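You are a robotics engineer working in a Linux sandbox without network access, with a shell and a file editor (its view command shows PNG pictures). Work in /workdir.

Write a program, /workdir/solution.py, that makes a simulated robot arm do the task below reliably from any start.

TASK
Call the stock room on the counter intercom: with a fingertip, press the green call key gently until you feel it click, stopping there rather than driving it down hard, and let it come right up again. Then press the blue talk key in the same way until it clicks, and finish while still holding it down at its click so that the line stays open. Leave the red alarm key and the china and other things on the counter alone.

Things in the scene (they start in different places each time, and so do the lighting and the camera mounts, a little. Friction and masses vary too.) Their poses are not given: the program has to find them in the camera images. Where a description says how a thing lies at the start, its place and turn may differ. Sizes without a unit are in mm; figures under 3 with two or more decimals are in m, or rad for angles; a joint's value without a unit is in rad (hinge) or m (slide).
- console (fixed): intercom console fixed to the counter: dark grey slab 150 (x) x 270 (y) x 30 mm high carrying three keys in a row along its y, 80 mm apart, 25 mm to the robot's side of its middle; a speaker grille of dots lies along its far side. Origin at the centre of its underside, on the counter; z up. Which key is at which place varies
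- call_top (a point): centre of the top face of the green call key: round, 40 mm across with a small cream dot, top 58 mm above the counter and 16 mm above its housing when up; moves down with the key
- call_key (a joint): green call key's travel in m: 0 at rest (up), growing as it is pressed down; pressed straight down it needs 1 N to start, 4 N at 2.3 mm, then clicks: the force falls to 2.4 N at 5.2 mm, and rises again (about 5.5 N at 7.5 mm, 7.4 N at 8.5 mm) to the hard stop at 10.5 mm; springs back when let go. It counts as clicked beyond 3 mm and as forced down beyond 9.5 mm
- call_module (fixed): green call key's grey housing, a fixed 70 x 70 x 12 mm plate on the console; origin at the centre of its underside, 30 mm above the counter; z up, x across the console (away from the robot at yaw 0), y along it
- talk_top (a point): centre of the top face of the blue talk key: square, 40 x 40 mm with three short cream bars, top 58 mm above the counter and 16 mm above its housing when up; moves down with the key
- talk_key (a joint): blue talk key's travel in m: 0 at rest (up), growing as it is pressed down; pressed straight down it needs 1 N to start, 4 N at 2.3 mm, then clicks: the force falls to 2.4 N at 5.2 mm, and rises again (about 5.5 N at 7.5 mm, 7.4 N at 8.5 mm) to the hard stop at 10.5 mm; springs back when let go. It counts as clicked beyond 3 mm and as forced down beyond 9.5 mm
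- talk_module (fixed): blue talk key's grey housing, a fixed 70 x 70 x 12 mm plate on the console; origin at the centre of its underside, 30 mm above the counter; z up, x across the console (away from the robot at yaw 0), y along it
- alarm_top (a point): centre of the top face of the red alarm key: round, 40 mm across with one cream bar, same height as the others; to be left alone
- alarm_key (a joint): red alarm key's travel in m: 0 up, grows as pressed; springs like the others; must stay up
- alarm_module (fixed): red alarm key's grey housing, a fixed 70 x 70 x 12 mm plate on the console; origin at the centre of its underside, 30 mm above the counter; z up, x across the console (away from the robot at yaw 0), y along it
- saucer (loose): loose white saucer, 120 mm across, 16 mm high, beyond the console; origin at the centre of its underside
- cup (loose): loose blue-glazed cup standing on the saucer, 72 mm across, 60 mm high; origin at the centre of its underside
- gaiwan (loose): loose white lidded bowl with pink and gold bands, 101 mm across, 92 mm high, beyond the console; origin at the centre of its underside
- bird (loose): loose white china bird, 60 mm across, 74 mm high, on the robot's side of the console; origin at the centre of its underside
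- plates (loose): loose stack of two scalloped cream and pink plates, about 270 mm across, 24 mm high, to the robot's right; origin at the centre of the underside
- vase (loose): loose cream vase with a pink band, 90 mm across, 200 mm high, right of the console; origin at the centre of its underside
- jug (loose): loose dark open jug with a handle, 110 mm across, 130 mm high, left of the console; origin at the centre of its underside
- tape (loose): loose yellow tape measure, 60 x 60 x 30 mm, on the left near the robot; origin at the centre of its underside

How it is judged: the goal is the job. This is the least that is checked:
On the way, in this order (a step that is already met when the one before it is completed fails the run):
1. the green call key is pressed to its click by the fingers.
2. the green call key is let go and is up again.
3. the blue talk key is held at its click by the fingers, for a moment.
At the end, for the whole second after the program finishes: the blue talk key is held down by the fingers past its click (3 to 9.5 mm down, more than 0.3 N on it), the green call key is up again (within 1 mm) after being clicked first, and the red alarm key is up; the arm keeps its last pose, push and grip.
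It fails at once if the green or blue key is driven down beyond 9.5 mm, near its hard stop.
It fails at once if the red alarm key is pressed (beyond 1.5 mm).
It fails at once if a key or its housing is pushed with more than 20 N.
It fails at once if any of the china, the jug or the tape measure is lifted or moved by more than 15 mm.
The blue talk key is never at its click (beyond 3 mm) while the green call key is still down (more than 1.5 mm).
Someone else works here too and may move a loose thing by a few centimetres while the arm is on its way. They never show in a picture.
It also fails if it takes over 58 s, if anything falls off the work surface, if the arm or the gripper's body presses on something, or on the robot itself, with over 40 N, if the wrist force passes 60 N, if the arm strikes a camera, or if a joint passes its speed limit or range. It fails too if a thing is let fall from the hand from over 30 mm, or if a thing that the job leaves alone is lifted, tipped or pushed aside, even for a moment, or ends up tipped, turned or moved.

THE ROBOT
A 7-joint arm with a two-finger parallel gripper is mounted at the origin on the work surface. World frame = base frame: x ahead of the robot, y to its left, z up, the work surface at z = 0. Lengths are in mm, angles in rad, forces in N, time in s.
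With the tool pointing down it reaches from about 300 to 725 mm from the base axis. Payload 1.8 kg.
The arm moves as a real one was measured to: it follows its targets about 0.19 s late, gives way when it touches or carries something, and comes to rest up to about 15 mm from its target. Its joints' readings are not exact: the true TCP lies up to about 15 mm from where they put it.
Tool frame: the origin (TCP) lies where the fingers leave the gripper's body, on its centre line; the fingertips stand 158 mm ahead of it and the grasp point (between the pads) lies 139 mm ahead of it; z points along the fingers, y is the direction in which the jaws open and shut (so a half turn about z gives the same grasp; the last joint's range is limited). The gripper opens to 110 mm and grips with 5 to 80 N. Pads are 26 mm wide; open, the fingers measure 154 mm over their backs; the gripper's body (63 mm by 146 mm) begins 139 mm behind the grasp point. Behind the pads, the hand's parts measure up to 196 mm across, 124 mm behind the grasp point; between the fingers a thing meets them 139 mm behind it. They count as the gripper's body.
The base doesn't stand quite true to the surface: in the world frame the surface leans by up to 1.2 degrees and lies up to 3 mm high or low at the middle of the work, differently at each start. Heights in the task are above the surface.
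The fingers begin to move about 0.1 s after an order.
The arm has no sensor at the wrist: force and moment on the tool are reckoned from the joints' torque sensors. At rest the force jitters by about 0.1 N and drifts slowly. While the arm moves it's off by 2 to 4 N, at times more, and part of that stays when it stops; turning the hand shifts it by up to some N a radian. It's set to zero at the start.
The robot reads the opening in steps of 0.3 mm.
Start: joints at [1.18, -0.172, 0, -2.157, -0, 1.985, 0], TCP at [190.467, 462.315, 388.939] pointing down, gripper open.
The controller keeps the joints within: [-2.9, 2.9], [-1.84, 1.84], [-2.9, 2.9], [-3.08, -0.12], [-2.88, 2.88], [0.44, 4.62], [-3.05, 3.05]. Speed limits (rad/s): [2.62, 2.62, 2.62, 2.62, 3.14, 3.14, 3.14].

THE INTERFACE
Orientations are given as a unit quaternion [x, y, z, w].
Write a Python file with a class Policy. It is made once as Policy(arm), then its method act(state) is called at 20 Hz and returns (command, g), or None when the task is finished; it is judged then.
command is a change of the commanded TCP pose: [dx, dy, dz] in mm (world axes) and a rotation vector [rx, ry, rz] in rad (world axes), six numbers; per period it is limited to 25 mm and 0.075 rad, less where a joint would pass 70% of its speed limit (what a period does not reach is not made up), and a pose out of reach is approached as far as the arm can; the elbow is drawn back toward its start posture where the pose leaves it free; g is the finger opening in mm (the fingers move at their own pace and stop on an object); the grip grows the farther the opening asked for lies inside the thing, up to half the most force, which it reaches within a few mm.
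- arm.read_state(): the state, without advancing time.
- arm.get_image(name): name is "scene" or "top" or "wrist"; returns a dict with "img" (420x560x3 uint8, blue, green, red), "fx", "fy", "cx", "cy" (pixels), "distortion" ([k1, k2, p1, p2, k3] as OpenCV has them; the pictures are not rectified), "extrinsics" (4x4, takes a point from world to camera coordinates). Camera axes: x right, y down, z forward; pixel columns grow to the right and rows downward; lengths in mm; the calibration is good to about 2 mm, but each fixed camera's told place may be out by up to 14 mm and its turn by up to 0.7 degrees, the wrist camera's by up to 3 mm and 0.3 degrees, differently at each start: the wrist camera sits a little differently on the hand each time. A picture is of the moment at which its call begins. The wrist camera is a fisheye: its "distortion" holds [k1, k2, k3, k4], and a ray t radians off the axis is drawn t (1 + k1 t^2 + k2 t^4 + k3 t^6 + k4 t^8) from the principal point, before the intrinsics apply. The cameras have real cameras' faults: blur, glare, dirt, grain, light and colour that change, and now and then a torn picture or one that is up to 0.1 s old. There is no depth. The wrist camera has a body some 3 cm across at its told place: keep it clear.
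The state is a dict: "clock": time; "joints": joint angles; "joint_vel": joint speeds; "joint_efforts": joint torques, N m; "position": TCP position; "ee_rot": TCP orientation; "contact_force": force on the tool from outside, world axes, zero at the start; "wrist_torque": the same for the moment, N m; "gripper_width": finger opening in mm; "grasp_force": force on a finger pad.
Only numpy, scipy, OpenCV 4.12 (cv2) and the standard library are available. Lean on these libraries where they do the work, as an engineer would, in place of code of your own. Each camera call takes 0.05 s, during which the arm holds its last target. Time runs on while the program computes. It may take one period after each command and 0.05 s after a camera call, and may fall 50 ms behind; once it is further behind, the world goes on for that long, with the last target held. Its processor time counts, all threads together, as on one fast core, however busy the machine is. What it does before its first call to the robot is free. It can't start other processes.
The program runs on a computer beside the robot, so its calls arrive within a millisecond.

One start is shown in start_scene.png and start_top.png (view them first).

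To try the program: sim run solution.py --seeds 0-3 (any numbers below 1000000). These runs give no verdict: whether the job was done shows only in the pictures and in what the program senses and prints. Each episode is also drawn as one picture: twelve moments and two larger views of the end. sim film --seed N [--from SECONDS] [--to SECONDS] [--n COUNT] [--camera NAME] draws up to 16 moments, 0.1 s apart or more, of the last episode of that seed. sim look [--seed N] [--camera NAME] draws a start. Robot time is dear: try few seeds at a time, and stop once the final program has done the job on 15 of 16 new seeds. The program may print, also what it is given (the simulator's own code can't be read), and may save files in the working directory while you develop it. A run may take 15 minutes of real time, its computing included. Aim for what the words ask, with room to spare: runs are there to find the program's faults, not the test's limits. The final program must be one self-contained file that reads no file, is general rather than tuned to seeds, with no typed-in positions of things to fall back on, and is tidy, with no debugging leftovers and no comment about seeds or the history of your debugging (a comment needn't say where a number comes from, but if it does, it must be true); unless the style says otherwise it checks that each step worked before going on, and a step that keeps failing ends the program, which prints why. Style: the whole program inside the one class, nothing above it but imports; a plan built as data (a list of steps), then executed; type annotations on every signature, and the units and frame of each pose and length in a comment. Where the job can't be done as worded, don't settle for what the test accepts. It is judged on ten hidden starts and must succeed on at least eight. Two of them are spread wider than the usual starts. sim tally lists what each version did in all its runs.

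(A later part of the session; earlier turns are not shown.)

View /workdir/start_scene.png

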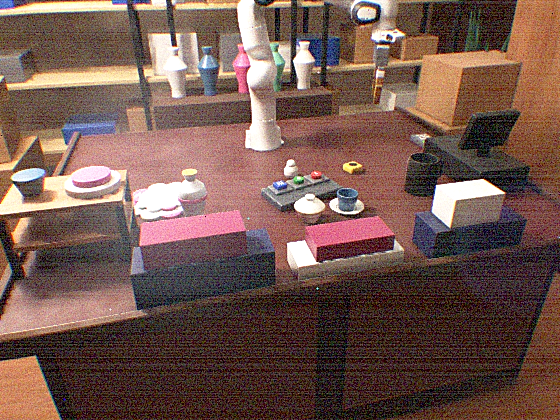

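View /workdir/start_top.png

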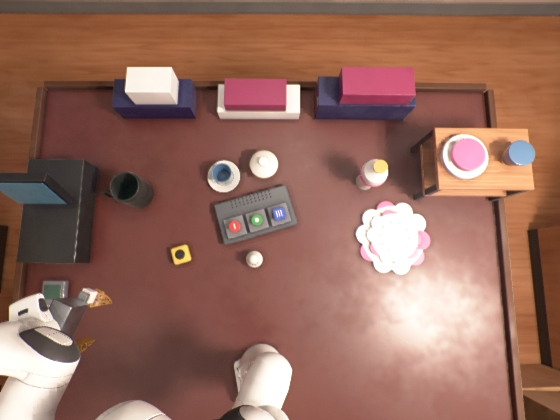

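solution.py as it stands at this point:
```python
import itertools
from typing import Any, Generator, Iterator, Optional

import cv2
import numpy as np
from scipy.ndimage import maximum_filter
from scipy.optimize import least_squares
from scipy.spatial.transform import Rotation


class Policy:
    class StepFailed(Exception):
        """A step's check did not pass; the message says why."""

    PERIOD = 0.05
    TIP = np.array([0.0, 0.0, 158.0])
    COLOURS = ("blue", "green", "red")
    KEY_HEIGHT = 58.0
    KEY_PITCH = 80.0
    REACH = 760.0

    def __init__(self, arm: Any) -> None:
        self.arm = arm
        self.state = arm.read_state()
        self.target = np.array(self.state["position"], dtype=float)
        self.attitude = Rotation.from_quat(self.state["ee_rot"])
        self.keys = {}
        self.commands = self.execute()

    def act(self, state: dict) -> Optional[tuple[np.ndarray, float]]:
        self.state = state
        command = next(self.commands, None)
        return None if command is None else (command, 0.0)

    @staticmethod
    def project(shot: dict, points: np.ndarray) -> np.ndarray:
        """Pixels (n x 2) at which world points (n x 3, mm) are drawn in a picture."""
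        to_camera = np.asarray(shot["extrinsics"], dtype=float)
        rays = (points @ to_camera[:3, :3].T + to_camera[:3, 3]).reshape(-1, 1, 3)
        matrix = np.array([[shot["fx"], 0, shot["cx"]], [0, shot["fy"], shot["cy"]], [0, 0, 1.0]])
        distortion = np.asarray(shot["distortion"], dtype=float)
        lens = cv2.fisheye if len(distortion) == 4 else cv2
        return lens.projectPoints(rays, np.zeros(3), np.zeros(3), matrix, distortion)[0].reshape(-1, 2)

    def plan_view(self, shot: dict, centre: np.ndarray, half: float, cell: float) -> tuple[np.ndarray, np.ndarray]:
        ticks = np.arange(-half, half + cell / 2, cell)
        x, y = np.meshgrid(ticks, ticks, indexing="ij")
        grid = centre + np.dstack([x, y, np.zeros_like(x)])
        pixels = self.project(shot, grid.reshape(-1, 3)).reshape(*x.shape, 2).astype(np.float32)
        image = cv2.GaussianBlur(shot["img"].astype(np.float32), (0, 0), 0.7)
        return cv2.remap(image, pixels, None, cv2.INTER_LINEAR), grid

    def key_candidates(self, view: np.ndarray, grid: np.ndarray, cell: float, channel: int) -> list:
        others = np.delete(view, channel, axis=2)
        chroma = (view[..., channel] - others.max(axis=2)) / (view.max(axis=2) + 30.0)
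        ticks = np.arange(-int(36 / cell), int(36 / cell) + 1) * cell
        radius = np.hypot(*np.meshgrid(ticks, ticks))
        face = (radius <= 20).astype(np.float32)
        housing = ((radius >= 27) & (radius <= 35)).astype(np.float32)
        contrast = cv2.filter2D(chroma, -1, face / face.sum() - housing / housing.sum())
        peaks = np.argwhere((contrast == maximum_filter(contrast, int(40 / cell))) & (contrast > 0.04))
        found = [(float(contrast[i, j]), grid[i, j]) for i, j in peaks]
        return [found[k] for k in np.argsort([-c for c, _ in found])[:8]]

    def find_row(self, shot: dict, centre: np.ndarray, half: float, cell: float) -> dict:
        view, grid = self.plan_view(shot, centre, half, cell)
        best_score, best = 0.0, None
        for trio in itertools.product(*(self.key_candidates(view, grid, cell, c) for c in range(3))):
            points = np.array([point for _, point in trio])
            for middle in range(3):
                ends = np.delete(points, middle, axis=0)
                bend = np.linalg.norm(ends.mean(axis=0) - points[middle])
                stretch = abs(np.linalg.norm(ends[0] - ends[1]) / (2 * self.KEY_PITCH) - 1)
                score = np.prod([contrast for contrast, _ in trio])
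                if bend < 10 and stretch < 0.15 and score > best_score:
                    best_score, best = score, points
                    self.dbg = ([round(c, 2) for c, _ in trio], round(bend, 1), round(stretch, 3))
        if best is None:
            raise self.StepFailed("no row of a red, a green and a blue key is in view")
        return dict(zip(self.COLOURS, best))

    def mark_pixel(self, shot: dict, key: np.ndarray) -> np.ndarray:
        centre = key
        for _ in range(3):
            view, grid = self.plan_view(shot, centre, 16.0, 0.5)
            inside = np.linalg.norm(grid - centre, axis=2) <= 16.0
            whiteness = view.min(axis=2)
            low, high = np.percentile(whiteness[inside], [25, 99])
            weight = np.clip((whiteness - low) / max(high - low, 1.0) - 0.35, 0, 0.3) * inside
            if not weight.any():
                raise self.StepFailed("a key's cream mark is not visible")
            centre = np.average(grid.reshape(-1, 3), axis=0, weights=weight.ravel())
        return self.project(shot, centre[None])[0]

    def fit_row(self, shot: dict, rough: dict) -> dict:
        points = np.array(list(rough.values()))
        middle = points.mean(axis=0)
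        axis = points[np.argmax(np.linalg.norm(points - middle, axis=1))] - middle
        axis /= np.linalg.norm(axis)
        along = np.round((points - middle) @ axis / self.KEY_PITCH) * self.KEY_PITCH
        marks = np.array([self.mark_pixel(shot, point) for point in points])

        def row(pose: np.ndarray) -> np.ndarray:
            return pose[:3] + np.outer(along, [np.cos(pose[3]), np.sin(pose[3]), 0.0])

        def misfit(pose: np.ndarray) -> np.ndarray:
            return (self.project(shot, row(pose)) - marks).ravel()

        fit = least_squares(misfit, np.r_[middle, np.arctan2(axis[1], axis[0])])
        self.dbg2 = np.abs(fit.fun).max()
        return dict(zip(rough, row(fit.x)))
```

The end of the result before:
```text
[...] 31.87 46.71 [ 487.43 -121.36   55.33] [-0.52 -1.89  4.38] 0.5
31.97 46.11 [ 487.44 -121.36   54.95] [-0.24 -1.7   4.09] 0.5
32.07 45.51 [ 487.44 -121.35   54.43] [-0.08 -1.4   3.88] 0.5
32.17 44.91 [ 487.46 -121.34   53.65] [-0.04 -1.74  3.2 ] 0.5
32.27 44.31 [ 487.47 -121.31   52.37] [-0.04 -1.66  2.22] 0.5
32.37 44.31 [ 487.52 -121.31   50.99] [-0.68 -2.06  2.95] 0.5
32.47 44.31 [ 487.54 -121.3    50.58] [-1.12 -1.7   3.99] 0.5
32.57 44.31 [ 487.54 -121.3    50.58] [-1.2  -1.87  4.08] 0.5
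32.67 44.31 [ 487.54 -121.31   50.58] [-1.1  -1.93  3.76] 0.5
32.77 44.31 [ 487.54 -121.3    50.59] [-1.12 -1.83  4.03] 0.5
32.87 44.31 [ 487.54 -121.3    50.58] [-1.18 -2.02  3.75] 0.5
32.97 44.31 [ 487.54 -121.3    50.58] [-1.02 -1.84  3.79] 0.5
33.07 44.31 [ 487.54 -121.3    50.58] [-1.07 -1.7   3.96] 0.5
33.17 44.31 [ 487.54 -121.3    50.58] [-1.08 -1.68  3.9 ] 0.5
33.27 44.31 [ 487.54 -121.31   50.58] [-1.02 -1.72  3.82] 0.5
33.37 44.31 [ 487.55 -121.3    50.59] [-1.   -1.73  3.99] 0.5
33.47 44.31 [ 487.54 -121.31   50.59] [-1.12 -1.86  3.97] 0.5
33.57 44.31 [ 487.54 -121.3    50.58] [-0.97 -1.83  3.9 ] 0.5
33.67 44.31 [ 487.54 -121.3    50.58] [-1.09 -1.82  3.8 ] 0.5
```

```bash
cd /workdir; cat > model.py <<'E'
import pickle,numpy as np
from scipy.optimize import least_squares
from scipy.interpolate import PchipInterpolator
np.set_printoptions(precision=2,suppress=True,linewidth=150)
xs=np.linspace(-1,11,2401); 
def curve(a): return PchipInterpolator([-1,0,.06,1,2.3,5.2,7.5,8.5,11],[0,0,1,a,4,2.4,5.5,7.4,13])(xs).tolist()
class Arm:
    def __init__(s,K,m,b,d,Ff,bk,a,x,v):
        s.__dict__.update(locals()); s.C=curve(a); s.t=0; s.u=[x+(Ff+b*v)/K+v*d]; s.v0=v
    def step(s,du):
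        s.u.append(s.u[-1]+du); dt=.002
        for _ in range(25):
            s.t+=dt; q=(s.t-s.d)*20
            u=s.u[0]+s.v0*q/20 if q<0 else s.u[int(q)]+(q%1)*(s.u[min(int(q)+1,len(s.u)-1)]-s.u[int(q)])
            i=(min(max(s.x,-1),10.9)+1)*200; fk=s.C[int(i)]+(i%1)*(s.C[int(i)+1]-s.C[int(i)])
            if s.x>0: fk+=s.bk*s.v
            v=s.v+dt*(s.K*(u-s.x)-s.b*s.v-fk)/s.m; f=dt*s.Ff/s.m
            s.v=0 if abs(v)<f else v-np.sign(v)*f; s.x+=s.v*dt
        return s.x
if __name__=='__main__':
  L=pickle.load(open('d/ex2.pk','rb')); T=np.array([l[0]['clock'] for l in L]); U=np.array([l[1][2] for l in L]); Z=np.array([l[2][2] for l in L])
  for t0,t1,z0,v in((14,18.2,57.45,4),(30,33,57.96,6)):
    I=np.where((T>t0)&(T<t1))[0]
    def res(p):
        A=Arm(p[0],p[1],p[2],p[3],2.3,p[4],p[5],z0-Z[I[0]],v)
        return np.array([A.step(U[i]-U[i+1]) for i in I])-(z0-Z[I+1])
    f=least_squares(res,[.65,.01,.06,.1,.02,2.6],bounds=([.2,.002,0,0,0,2],[2,.05,.3,.25,.3,3.5]),diff_step=1e-2,x_scale=[.1,.003,.02,.03,.02,.2]); print(list(f.x.round(4)),np.abs(f.fun).max())
E
python3 model.py
```

```text
[np.float64(0.6468), np.float64(0.0302), np.float64(0.1084), np.float64(0.25), np.float64(0.0), np.float64(2.2341)] 0.2279784376087965
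[np.float64(0.657), np.float64(0.0205), np.float64(0.1087), np.float64(0.2274), np.float64(0.0), np.float64(2.4969)] 0.3018310387106869
```

```bash
cd /workdir; cat > tune.py <<'E'
from model import *
def run(K,m,b,d,goal,tau,gain,feed):
    A=Arm(K,m,b,d,2.3,0,2.4,-2,feed); X=[-2]*3
    for i in range(400):
        x=X[-1]; v=(X[-1]-X[-3])*10
        if x>4.5 and v<.5: break
        r=feed if x<.8 else np.clip(gain*(goal-x-tau*v),-feed,feed)
        X.append(A.step(r/20))
    for _ in range(20): X.append(A.step(0))
    return max(X),i/20
for g in[(5.2,.6,2,5),(5.2,.5,3,5),(5.2,.8,2,5),(5.2,.7,3,5),(5.2,.4,2,5),(5.2,.6,4,5)]:
  print(g)
  for mod in[(.025,.11,.23),(.01,.06,.1),(.01,.04,.13)]:
    print('  ',[('%.1f/%.1fs'%run(K,*mod,*g)) for K in(.3,.45,.65,.9,1.3)])
E
python3 tune.py
```

```text
(5.2, 0.6, 2, 5)
   ['7.1/4.3s', '6.8/3.5s', '6.4/2.9s', '6.1/2.5s', '5.8/2.2s']
   ['6.8/4.2s', '6.3/3.4s', '5.6/2.8s', '4.7/2.4s', '5.2/2.7s']
   ['7.1/4.2s', '6.6/3.3s', '6.1/2.8s', '5.1/2.4s', '5.5/2.9s']
(5.2, 0.5, 3, 5)
   ['7.2/4.3s', '7.0/3.4s', '6.8/2.9s', '6.4/2.5s', '6.0/2.1s']
   ['6.9/4.2s', '6.6/3.3s', '6.1/2.7s', '5.4/2.4s', '4.5/2.0s']
   ['7.2/4.2s', '6.9/3.3s', '6.5/2.7s', '5.9/2.4s', '5.1/2.0s']
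(5.2, 0.8, 2, 5)
   ['6.9/4.3s', '6.6/3.5s', '6.0/3.0s', '5.7/2.6s', '5.4/2.3s']
   ['6.6/4.2s', '6.0/3.4s', '5.0/2.9s', '5.2/3.6s', '5.1/3.5s']
   ['6.9/4.2s', '6.4/3.4s', '5.7/2.9s', '5.3/4.0s', '4.8/2.4s']
(5.2, 0.7, 3, 5)
   ['7.1/4.3s', '6.9/3.4s', '6.5/2.9s', '6.1/2.5s', '5.8/2.2s']
   ['6.8/4.2s', '6.3/3.3s', '5.6/2.8s', '4.5/2.3s', '5.6/2.6s']
   ['7.1/4.2s', '6.7/3.3s', '6.1/2.7s', '5.3/2.4s', '5.7/3.0s']
(5.2, 0.4, 2, 5)
   ['7.2/4.3s', '7.0/3.5s', '6.7/2.9s', '6.4/2.5s', '6.1/2.2s']
   ['6.9/4.2s', '6.6/3.3s', '6.1/2.8s', '5.5/2.4s', '4.5/2.0s']
   ['7.2/4.2s', '6.9/3.3s', '6.5/2.7s', '5.9/2.4s', '4.9/2.0s']
(5.2, 0.6, 4, 5)
   ['7.2/4.3s', '7.0/3.4s', '6.7/2.9s', '6.3/2.5s', '5.9/2.1s']
   ['6.9/4.2s', '6.5/3.3s', '5.9/2.7s', '5.2/2.4s', '5.5/2.9s']
   ['7.2/4.2s', '6.8/3.2s', '6.3/2.7s', '5.8/2.4s', '4.9/2.0s']
```

```bash
cd /workdir; cat > solution.py <<'E'
import itertools
from typing import Any, Generator, Iterator, Optional

import cv2
import numpy as np
from scipy.ndimage import maximum_filter
from scipy.optimize import least_squares
from scipy.spatial.transform import Rotation


class Policy:
    """Clicks the intercom's green call key, lets it up, then holds the blue talk key at its click.

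    The top camera finds the row of keys roughly and the wrist camera fixes it relative to the hand.
    The shut fingers then feel for each key's top, count its travel from there, and ease off as it
    gives way.

    Lengths are in mm, angles in rad, forces in N, times in s. Points and poses are in the world
    frame, as the joint readings give it, unless a comment names another. Steps and motions are
    generators that yield one command per period: [shift (mm), rotation vector (rad)], world axes.
    """

    class StepFailed(Exception):
        """A step's check did not pass; the message says why."""

    # The robot.
    PERIOD = 0.05  # s
    FINGERTIP = np.array([0.0, 0.0, 158.0])  # mm, tool frame
    SHUT = 0.0  # mm, finger opening
    REACH = 760.0  # mm from the base along world x and y: the area searched for the console

    # The keys.
    COLOURS = ("blue", "green", "red")  # in the order of a picture's channels
    KEY_HEIGHT = 58.0  # mm above the counter
    KEY_PITCH = 80.0  # mm along the row
    CLICK_TRAVEL = 5.2  # mm below a key's rest height: where its force is least after the click
    CLICK_BAND = (4.3, 8.3)  # mm of travel accepted as "at the click"

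    # The fingertip's stations, relative to the key tops.
    LOOK_BACK = 60.0  # mm toward the robot, across the row, so that the fingers hide no key
    LOOK_HEIGHT = 85.0  # mm above, world z
    HOVER_HEIGHT = 55.0  # mm above, world z
    FEEL_HEIGHT = 13.0  # mm above, world z: the top is felt for from here to as far below
    AIM_TOLERANCE = 8.0  # mm from a key's centre, world x-y

    # Pressing.
    FEED = 5.0  # mm/s, world z
    FORCE_LIMIT = 7.0  # N, world z; the click takes 4
    LOOK_AHEAD = 0.8  # s: the soft, late arm coasts about this long once a key gives way

    # Giving up.
    MAX_FAILURES = 3  # of any one step
    LAST_RETRY = 42.0  # s on the clock: after this a retry would not end in time

    def __init__(self, arm: Any) -> None:
        self.arm = arm
        self.state = arm.read_state()
        self.sent = np.zeros(3)  # mm, world axes: sum of all shifts commanded so far
        self.keys: dict[str, np.ndarray] = {}  # mm, world: centre of each key's top, as seen
        self.rest_height: dict[str, float] = {}  # mm, world z: each key's top, as felt
        self.unloaded_force = 0.0  # N, world z: the reading just before the latest touch
        self.travel_height = self.tip()[2]  # mm, world z: the start height clears all the china

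        # Each row: name, action, its arguments, and the step to go back to if it fails.
        self.plan = [
            ("find the console", self.find_console, (), "find the console"),
            ("go to the console", self.go_to_console, (), "go to the console"),
            ("locate the keys", self.locate_keys, (), "go to the console"),
            ("aim at the call key", self.aim, ("green",), "aim at the call key"),
            ("touch the call key", self.touch, ("green",), "go to the console"),
            ("click the call key", self.click, ("green",), "aim at the call key"),
            ("let the call key up", self.release, ("green",), "aim at the call key"),
            ("aim at the talk key", self.aim, ("blue",), "aim at the talk key"),
            ("touch the talk key", self.touch, ("blue",), "aim at the talk key"),
            ("click the talk key", self.click, ("blue",), "aim at the talk key"),
            ("hold the talk key", self.hold, ("blue",), "aim at the talk key"),
        ]
        self.commands = self.execute()

    def act(self, state: dict) -> Optional[tuple[np.ndarray, float]]:
        self.state = state
        command = next(self.commands, None)
        if command is None:
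            return None
        self.sent = self.sent + command[:3]
        return command, self.SHUT

    def execute(self) -> Iterator[np.ndarray]:
        """Run the plan. After a failure, lift clear and go back, or give up and say why."""
        names = [step[0] for step in self.plan]
        failures = dict.fromkeys(names, 0)
        index = 0
        while index < len(self.plan):
            name, action, arguments, go_back_to = self.plan[index]
            try:
                yield from action(*arguments)
                index += 1
            except self.StepFailed as reason:
                print(f"Could not {name}: {reason}.")
                failures[name] += 1
                yield from self.lift_clear()
                if failures[name] >= self.MAX_FAILURES or self.state["clock"] > self.LAST_RETRY:
                    print(f"Giving up after {failures[name]} failed attempt(s) to {name}.")
                    return
                index = names.index(go_back_to)
        print("The call key was clicked and let up; the talk key is held at its click.")

    # ---------------------------------------------------------------- steps

    def find_console(self) -> Iterator[np.ndarray]:
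        """Find the keys roughly, from a fixed camera."""
        for camera in ("top", "scene"):
            yield from self.wait(0.15)
            centre = np.array([0.0, 0.0, self.KEY_HEIGHT])  # mm, world: the base axis at key height
            self.keys = self.find_row(self.arm.get_image(camera), centre, self.REACH, 4.0)
            if self.keys:
                return
        raise self.StepFailed("neither fixed camera shows a row of red, green and blue keys")

    def go_to_console(self) -> Iterator[np.ndarray]:
        """Bring the wrist camera over the keys, with the hand pointing down and square to the row."""
        middle = np.mean(list(self.keys.values()), axis=0)  # mm, world
        across = np.cross(self.keys["green"] - self.keys["blue"], [0.0, 0.0, 1.0])
        across *= np.sign(across @ middle) / np.linalg.norm(across)  # unit, world, away from the robot
        station = middle - self.LOOK_BACK * across + [0.0, 0.0, self.LOOK_HEIGHT]  # mm, world
        attitude = Rotation.from_euler("xz", [np.pi, np.arctan2(across[1], across[0])])  # tool to world
        turn = (attitude * Rotation.from_quat(self.state["ee_rot"]).inv()).as_rotvec()

        yield from self.move(np.r_[station[:2], self.travel_height] - self.tip(), turn)
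        yield from self.move(np.array([0.0, 0.0, station[2] - self.travel_height]))
        yield from self.wait(0.6)
        miss = np.linalg.norm(station - self.tip())  # mm
        if miss > 30.0:
            raise self.StepFailed(f"the hand stopped {miss:.0f} mm from its viewpoint")
        if self.state["gripper_width"] > 3.0:
            raise self.StepFailed("the fingers did not shut")

    def locate_keys(self) -> Iterator[np.ndarray]:
        """Fix the keys with the wrist camera; two pictures must agree, as one may be torn or stale."""
        middle = np.mean(list(self.keys.values()), axis=0)  # mm, world
        fixes = []  # mm, world: the three key tops in each usable picture
        for _ in range(6):
            shot = self.arm.get_image("wrist")
            rough = self.find_row(shot, middle, 160.0, 1.5)
            fix = self.fit_row(shot, rough) if rough else None
            yield from self.wait(0.15)
            if fix is None:
                continue
            for earlier in fixes:
                if np.abs(fix - earlier).max() < 2.5:
                    self.keys = dict(zip(self.COLOURS, (fix + earlier) / 2))
                    return
            fixes.append(fix)
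        raise self.StepFailed("no two wrist pictures agree on where the keys are")

    def aim(self, colour: str) -> Iterator[np.ndarray]:
        """Hover over a key, then come down to just above it, steering out the arm's offset."""
        key = self.keys[colour]  # mm, world
        yield from self.move(key + [0.0, 0.0, self.HOVER_HEIGHT] - self.tip())
        yield from self.wait(0.3)
        for _ in self.periods(6.0):
            error = key - self.tip()  # mm, world
            to_go = -error[2] - self.FEEL_HEIGHT  # mm
            if to_go <= 0.0:
                break
            speed = np.clip(0.8 * to_go, self.FEED, 25.0)  # mm/s
            steer = np.clip(1.2 * error[:2], -0.4 * speed, 0.4 * speed)  # mm/s, world x-y
            yield self.at_velocity(*steer, -speed)
        else:
            raise self.StepFailed("the fingertip did not come down")
        miss = np.linalg.norm(error[:2])  # mm
        if miss > self.AIM_TOLERANCE:
            raise self.StepFailed(f"the fingertip is {miss:.0f} mm off the key's centre")

    def touch(self, colour: str) -> Iterator[np.ndarray]:
        """Creep down until the key's preload stalls the fingertip, and note the height of its top.

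        The force reading wanders, so a touch needs both signs within the last 2.5 mm of descent:
        the force has risen, and the tip has fallen behind its target.
        """
        trace = []  # per period, world z: tip height (mm), tip's lag behind the commands (mm), force (N)
        for _ in self.periods(8.0):
            height = self.tip()[2]
            trace.append((height, height - self.sent[2], self.force()))
            if self.force() - trace[0][2] > self.FORCE_LIMIT:
                raise self.StepFailed("the force rose too high without a clear touch")
            if height < self.keys[colour][2] - self.FEEL_HEIGHT:
                break
            heights, lags, forces = np.array([row for row in trace if row[0] < height + 2.5]).T
            unloaded = np.median(forces[:5])
            if lags[-1] - lags.min() > 2.0 and np.mean(forces[-3:]) - unloaded > 1.2:
                stall = np.flatnonzero(lags < lags.min() + 0.8)[-1]
                self.rest_height[colour] = heights[stall]
                self.unloaded_force = unloaded
                return
            yield self.at_velocity(0.0, 0.0, -self.FEED)
        raise self.StepFailed("no key was felt where the camera saw it")

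    def click(self, colour: str) -> Iterator[np.ndarray]:
        """Push on until the key gives way, easing off so that it comes to rest at its click."""
        trace = []  # per period: key travel (mm), tip's lag behind the commands (mm), push (N)
        for _ in self.periods(8.0):
            travel = self.travel(colour)
            trace.append((travel, self.tip()[2] - self.sent[2], self.push()))
            if self.push() > self.FORCE_LIMIT or travel > self.CLICK_BAND[1]:
                raise self.StepFailed(f"stopped pushing at {self.push():.1f} N and {travel:.1f} mm")
            speed = (travel - trace[-3:][0][0]) / (2 * self.PERIOD)  # mm/s, downward
            if travel > self.CLICK_BAND[0] and speed < 0.5:
                break
            to_go = self.CLICK_TRAVEL - travel - self.LOOK_AHEAD * speed  # mm
            yield self.at_velocity(0.0, 0.0, -np.clip(2.0 * to_go, -self.FEED, self.FEED))
        else:
            raise self.StepFailed("the key did not go down to its click")

        # A click is a fall in the load, shown by the force reading or by the arm springing forward.
        _, lags, pushes = np.array(trace).T
        fall = (np.maximum.accumulate(pushes) - pushes).max()  # N
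        spring = lags.max() - lags[-1]  # mm
        if fall < 0.8 and spring < 1.5:
            raise self.StepFailed("no click was felt")
        yield from self.wait(0.3)

    def release(self, colour: str) -> Iterator[np.ndarray]:
        """Lift off the key, checking that it pushes back on the fingertip all the way up."""
        trace = []  # per period: key travel (mm), force (N, world z)
        for _ in self.periods(5.0):
            trace.append((self.travel(colour), self.force()))
            if self.travel(colour) < -4.0:
                break
            yield self.at_velocity(0.0, 0.0, 2 * self.FEED)
        else:
            raise self.StepFailed("the fingertip did not come off the key")
        travels, forces = np.array(trace).T
        near_top = forces[np.argmax(travels < 1.5)]  # N
        if near_top - np.median(forces[travels < -1.0]) < 0.8:
            raise self.StepFailed("the key did not follow the fingertip up")
        yield from self.lift_clear()

    def hold(self, colour: str) -> Iterator[np.ndarray]:
        """Keep still, and check that the key stays at its click with the fingertip bearing on it."""
        pushes = []  # N
        for command in self.wait(1.0):
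            yield command
            pushes.append(self.push())
        travel, push = self.travel(colour), np.mean(pushes)
        if not self.CLICK_BAND[0] <= travel <= self.CLICK_BAND[1] or push < 0.5:
            raise self.StepFailed(f"it is {travel:.1f} mm down with {push:.1f} N on it")

    # ---------------------------------------------------------------- sensing

    def tip(self) -> np.ndarray:
        """The fingertip's position (mm, world)."""
        return self.state["position"] + Rotation.from_quat(self.state["ee_rot"]).apply(self.FINGERTIP)

    def travel(self, colour: str) -> float:
        """How far the fingertip is below a key's rest height (mm, world z)."""
        return self.rest_height[colour] - self.tip()[2]

    def force(self) -> float:
        """The upward force reading, offset and all (N, world z)."""
        return self.state["contact_force"][2]

    def push(self) -> float:
        """The force on the key last touched (N, world z)."""
        return self.force() - self.unloaded_force

    # ---------------------------------------------------------------- motion

    def periods(self, seconds: float) -> range:
        return range(round(seconds / self.PERIOD))

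    def at_velocity(self, x: float, y: float, z: float) -> np.ndarray:
        """One period's command for a velocity (mm/s, world axes)."""
        return np.array([x, y, z, 0.0, 0.0, 0.0]) * self.PERIOD

    def wait(self, seconds: float) -> Iterator[np.ndarray]:
        for _ in self.periods(seconds):
            yield np.zeros(6)

    def move(self, shift: np.ndarray, turn: Optional[np.ndarray] = None) -> Iterator[np.ndarray]:
        """Shift (mm) and turn (rotation vector, rad) the target smoothly; both in world axes."""
        turn = np.zeros(3) if turn is None else turn
        seconds = 0.7 + max(np.linalg.norm(shift) / 250.0, np.linalg.norm(turn) / 0.7)
        phase = np.linspace(0.0, 1.0, len(self.periods(seconds)) + 1)
        for share in np.diff(phase**3 * (10 - 15 * phase + 6 * phase**2)):
            yield np.r_[shift, turn] * share

    def lift_clear(self) -> Iterator[np.ndarray]:
        """Rise straight up to hover height, if the fingertip is below it."""
        top = max((key[2] for key in self.keys.values()), default=self.KEY_HEIGHT)  # mm, world z
        rise = top + self.HOVER_HEIGHT - self.tip()[2]  # mm
        if rise > 0.0:
            yield from self.move(np.array([0.0, 0.0, rise]))
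            yield from self.wait(0.3)

    # ---------------------------------------------------------------- vision

    @staticmethod
    def project(shot: dict, points: np.ndarray) -> np.ndarray:
        """The pixels (n x 2) at which points (n x 3, mm, world) are drawn in a picture."""
        to_camera = np.asarray(shot["extrinsics"], dtype=float)
        rays = (points @ to_camera[:3, :3].T + to_camera[:3, 3]).reshape(-1, 1, 3)  # mm, camera frame
        matrix = np.array([[shot["fx"], 0.0, shot["cx"]], [0.0, shot["fy"], shot["cy"]], [0.0, 0.0, 1.0]])
        distortion = np.asarray(shot["distortion"], dtype=float)
        lens = cv2.fisheye if len(distortion) == 4 else cv2
        return lens.projectPoints(rays, np.zeros(3), np.zeros(3), matrix, distortion)[0].reshape(-1, 2)

    def plan_view(self, shot: dict, centre: np.ndarray, half: float, cell: float) -> tuple[np.ndarray, np.ndarray]:
        """Redraw a picture on a level square (centre: mm, world; half its side and cell size: mm).

        Returns the view and each cell's position (mm, world).
        """
        ticks = np.arange(-half, half + cell / 2, cell)
        x, y = np.meshgrid(ticks, ticks, indexing="ij")
        grid = centre + np.dstack([x, y, np.zeros_like(x)])
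        pixels = self.project(shot, grid.reshape(-1, 3)).reshape(*x.shape, 2).astype(np.float32)
        image = cv2.GaussianBlur(shot["img"].astype(np.float32), (0, 0), 0.7)
        return cv2.remap(image, pixels, None, cv2.INTER_LINEAR), grid

    @staticmethod
    def key_candidates(view: np.ndarray, grid: np.ndarray, cell: float, channel: int) -> list[tuple[float, np.ndarray]]:
        """The best key-sized spots of one colour in a plan view: (contrast, centre in mm, world)."""
        others = np.delete(view, channel, axis=2).max(axis=2)
        chroma = (view[..., channel] - others) / (view.max(axis=2) + 30.0)
        ticks = np.arange(-int(35 / cell), int(35 / cell) + 1) * cell
        radius = np.hypot(*np.meshgrid(ticks, ticks))  # mm from a key's centre
        face = radius <= 20.0
        housing = (radius >= 27.0) & (radius <= 35.0)
        contrast = cv2.filter2D(chroma, -1, face / face.sum() - housing / housing.sum())
        peaks = (contrast == maximum_filter(contrast, int(40 / cell))) & (contrast > 0.04)
        best = np.argsort(-contrast[peaks])[:8]
        return list(zip(contrast[peaks][best], grid[peaks][best]))

    def find_row(self, shot: dict, centre: np.ndarray, half: float, cell: float) -> dict[str, np.ndarray]:
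        """Rough centres (mm, world) of three keys in an even row, by colour; empty if there are none.

        The square searched is given as for plan_view.
        """
        view, grid = self.plan_view(shot, centre, half, cell)
        best_score, row = 0.0, {}
        for trio in itertools.product(*(self.key_candidates(view, grid, cell, c) for c in range(3))):
            contrasts, points = zip(*trio)
            for middle, first, last in itertools.permutations(points):
                bend = np.linalg.norm((first + last) / 2 - middle)  # mm
                stretch = abs(np.linalg.norm(last - first) / (2 * self.KEY_PITCH) - 1.0)
                if bend < 10.0 and stretch < 0.15 and np.prod(contrasts) > best_score:
                    best_score, row = np.prod(contrasts), dict(zip(self.COLOURS, points))
        return row

    def mark_pixel(self, shot: dict, key: np.ndarray) -> np.ndarray:
        """The pixel at the middle of the cream mark on a key whose rough centre (mm, world) is given."""
        window = 16.0  # mm, radius: takes in the mark but not the key's edge
        for _ in range(3):
            view, grid = self.plan_view(shot, key, window, 0.5)
            inside = np.linalg.norm(grid - key, axis=2) <= window
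            whiteness = view.min(axis=2)[inside]
            face, mark = np.percentile(whiteness, [25, 99])
            weight = np.clip((whiteness - face) / max(mark - face, 1.0) - 0.35, 1e-6, 0.3)
            key = np.average(grid[inside], axis=0, weights=weight)
        return self.project(shot, key[None])[0]

    def fit_row(self, shot: dict, rough: dict[str, np.ndarray]) -> Optional[np.ndarray]:
        """The key tops (3 x 3, mm, world) from their marks, or None if these do not form the row.

        The known pitch of the keys gives their distance from the camera.
        """
        points = np.array(list(rough.values()))
        middle = points.mean(axis=0)
        axis = points[np.argmax(np.linalg.norm(points - middle, axis=1))] - middle
        axis /= np.linalg.norm(axis)
        along = np.round((points - middle) @ axis / self.KEY_PITCH) * self.KEY_PITCH  # mm along the row
        marks = np.array([self.mark_pixel(shot, point) for point in points])

        def tops(pose: np.ndarray) -> np.ndarray:
            """Key tops for a pose of the row: its middle (mm, world) and its heading (rad, about z)."""
            return pose[:3] + np.outer(along, [np.cos(pose[3]), np.sin(pose[3]), 0.0])

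        def misfit(pose: np.ndarray) -> np.ndarray:
            return (self.project(shot, tops(pose)) - marks).ravel()

        fit = least_squares(misfit, np.r_[middle, np.arctan2(axis[1], axis[0])])
        return tops(fit.x) if np.abs(fit.fun).max() < 1.5 else None
E
sed -i 's/Any, Generator, Iterator/Any, Iterator/' solution.py
cat > wrap.txt <<'E'

import pickle
_Base=Policy
class _Spy:
    def __init__(s,arm): s.a=arm; s.im=[]
    def read_state(s): return s.a.read_state()
    def get_image(s,n):
        d=s.a.get_image(n); s.im.append((n,d)); return d
class Policy(_Base):
    def __init__(s,arm):
        super().__init__(_Spy(arm)); s.log=[]; s.cur=''
        def w(n,f):
            def g(*a):
                s.cur=n; yield from f(*a)
            return g
        s.plan=[(n,w(n,f),a,b) for n,f,a,b in s.plan]
    def act(s,st):
        r=super().act(st)
        s.log.append((s.cur,st['clock'],s.tip(),s.sent.copy(),np.array(st['contact_force']),s.unloaded_force))
        if r is None or 57.5<st['clock']<57.6:
            s.arm.get_image('wrist'); s.arm.get_image('scene')
            tag='%d_%d'%tuple(s.keys['green'][:2]) if s.keys else 'none'
            pickle.dump((s.log,s.arm.im,s.keys,s.rest_height),open(f'd/r_{tag}.pk','wb'))
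            for c,k in(('green','call'),('blue','talk')):
                if c not in s.rest_height: continue
                z0=s.rest_height[c]; L=[l for l in s.log if l[0] in(f'click the {k} key',f'hold the {k} key')]
                x=np.array([z0-l[2][2] for l in L]); F=np.array([l[4][2]-l[5] for l in L]); lag=np.array([l[2][2]-l[3][2] for l in L])
                print(tag,c,'xy',(L[-1][2]-s.keys[c])[:2].round(1),'dz %.1f x0 %.1f max %.1f end %.1f Fpk %.1f fall %.1f spring %.1f Fend %.1f'%(z0-s.keys[c][2],x[0],x.max(),x[-1],F.max(),(np.maximum.accumulate(F)-F).max(),lag.max()-lag[-1],F[-5:].mean()))
            L=[l for l in s.log if l[0]=='let the call key up']
            if L:
                x=np.array([s.rest_height['green']-l[2][2] for l in L]); F=np.array([l[4][2] for l in L])
                print('release %.1f'%(F[np.argmax(x<1.5)]-np.median(F[(x<-1)&(x>-4.5)])),'pics',len(s.arm.im)-2)
        return r
E
cat solution.py wrap.txt > dev.py; sim run dev.py --seeds 0-3
```

```text
seed 0: ran (33.87 s, 0.12 s of it while the program computed)
  peaks (forces smoothed over 0.04 s; joint_speed as a share of its limit): {'wrist_N': 4.6, 'joint_speed': 0.25}
  printed:
    The call key was clicked and let up; the talk key is held at its click.
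    487_-126 green xy [0.3 0.3] dz -2.4 x0 0.4 max 4.9 end 4.9 Fpk 4.3 fall 2.0 spring 3.5 Fend 2.4
    487_-126 blue xy [ 3.8 -0.3] dz -1.6 x0 0.3 max 5.0 end 5.0 Fpk 4.2 fall 1.3 spring 3.9 Fend 3.0
    release 3.7 pics 3
seed 1: ran (34.55 s, 0.15 s of it while the program computed)
  peaks (forces smoothed over 0.04 s; joint_speed as a share of its limit): {'wrist_N': 4.53, 'joint_speed': 0.16}
  printed:
    The call key was clicked and let up; the talk key is held at its click.
    570_257 green xy [0.9 1.4] dz -2.5 x0 0.3 max 5.4 end 5.3 Fpk 3.8 fall 2.4 spring 4.7 Fend 1.5
    570_257 blue xy [3.3 1.7] dz -3.3 x0 0.5 max 5.4 end 5.4 Fpk 3.8 fall 1.8 spring 4.8 Fend 2.3
    release 2.9 pics 3
seed 2: ran (33.91 s, 0.11 s of it while the program computed)
  peaks (forces smoothed over 0.04 s; joint_speed as a share of its limit): {'wrist_N': 4.59, 'joint_speed': 0.2}
  printed:
    The call key was clicked and let up; the talk key is held at its click.
    592_-44 green xy [0.8 1.7] dz -0.2 x0 0.3 max 5.3 end 5.3 Fpk 4.0 fall 1.2 spring 4.4 Fend 2.9
    592_-44 blue xy [ 3.1 -0.1] dz -1.3 x0 0.3 max 5.3 end 5.3 Fpk 4.4 fall 2.2 spring 4.5 Fend 2.4
    release 2.9 pics 3
seed 3: ran (34.24 s, 0.14 s of it while the program computed)
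  peaks (forces smoothed over 0.04 s; joint_speed as a share of its limit): {'wrist_N': 4.55, 'joint_speed': 0.26}
  printed:
    The call key was clicked and let up; the talk key is held at its click.
    469_-199 green xy [0.7 0.5] dz -3.1 x0 0.4 max 5.0 end 5.0 Fpk 4.4 fall 1.5 spring 3.5 Fend 3.0
    469_-199 blue xy [0.3 0.1] dz -2.2 x0 0.4 max 5.0 end 5.0 Fpk 4.5 fall 1.5 spring 3.5 Fend 3.1
    release 3.7 pics 3
seed 0 drawn, picture: /workdir/pics/film_7_0.png
seed 1 drawn, picture: /workdir/pics/film_7_1.png
seed 2 drawn, picture: /workdir/pics/film_7_2.png
seed 3 drawn, picture: /workdir/pics/film_7_3.png
4 run
```

View /workdir/pics/film_7_1.png

```bash
cd /workdir; cat > t2.py <<'E'
import pickle,numpy as np,cv2,glob
np.set_printoptions(precision=1,suppress=True,linewidth=150)
from solution import Policy
P=Policy.__new__(Policy)
rows=[]
for f in sorted(glob.glob('d/r_*.pk')):
    log,im,keys,rh=pickle.load(open(f,'rb'))
    t={}
    for l in log: t.setdefault(l[0],l[1])
    print(f,[round(v,1) for v in t.values()])
    k=P.find_row(im[0][1],np.array([0,0,58.]),760,4); print(' top err',[k[c]-keys[c] for c in k])
    rows.append(np.hstack([im[1][1]['img'],im[-2][1]['img']]))
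cv2.imwrite('m.png',np.vstack(rows[:3]))
log,im=pickle.load(open('d/ex1.pk','rb'))
print('scene',P.find_row(im[1][1],np.array([0,0,58.]),760,4))
print('wrist',P.find_row(im[2][1],np.array([0,0,58.]),760,4))
E
python3 t2.py
```

View /workdir/m.png

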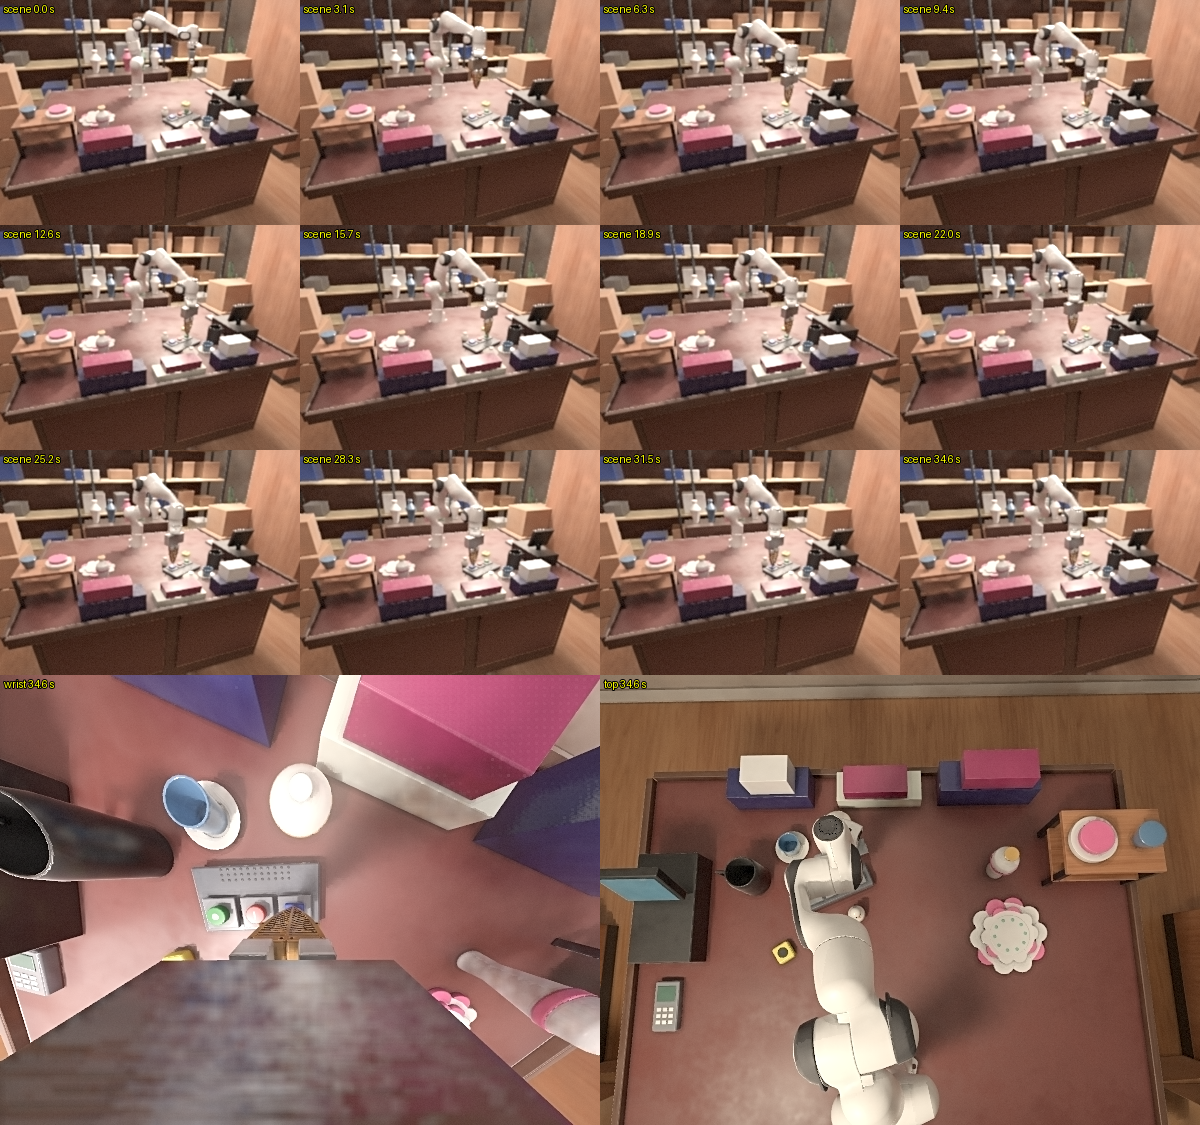

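```text
d/r_469_-199.pk [0.0, 0.1, 5.1, 5.5, 10.6, 14.3, 16.9, 20.5, 25.6, 29.1, 31.8]
 top err [array([-7.7, -3.7, -2.4]), array([-5.7, -0.1, -2.4]), array([-9.7, -3.4, -2.4])]
d/r_487_-126.pk [0.0, 0.1, 5.1, 5.5, 10.4, 14.0, 16.5, 20.1, 25.3, 28.8, 31.5]
 top err [array([ 3.5,  9.8, -7.6]), array([ 0.8,  6.3, -7.6]), array([ 2.2,  6.8, -7.6])]
d/r_570_257.pk [0.0, 0.1, 4.5, 4.8, 10.1, 13.7, 16.4, 20.0, 25.5, 29.6, 32.1]
 top err [array([-22.3,  18.7,  -5.4]), array([-18.9,  18.2,  -5.4]), array([-20.6,  20.5,  -5.4])]
d/r_592_-44.pk [0.0, 0.1, 5.1, 5.5, 10.5, 13.6, 16.5, 20.1, 25.2, 28.7, 31.5]
 top err [array([ 5.6,  8.8, -3.9]), array([ 7.6,  8.9, -3.9]), array([ 5.6,  8.9, -3.9])]
scene {}
wrist {'blue': array([580., -96.,  58.]), 'green': array([584., -24.,  58.]), 'red': array([592.,  48.,  58.])}
```

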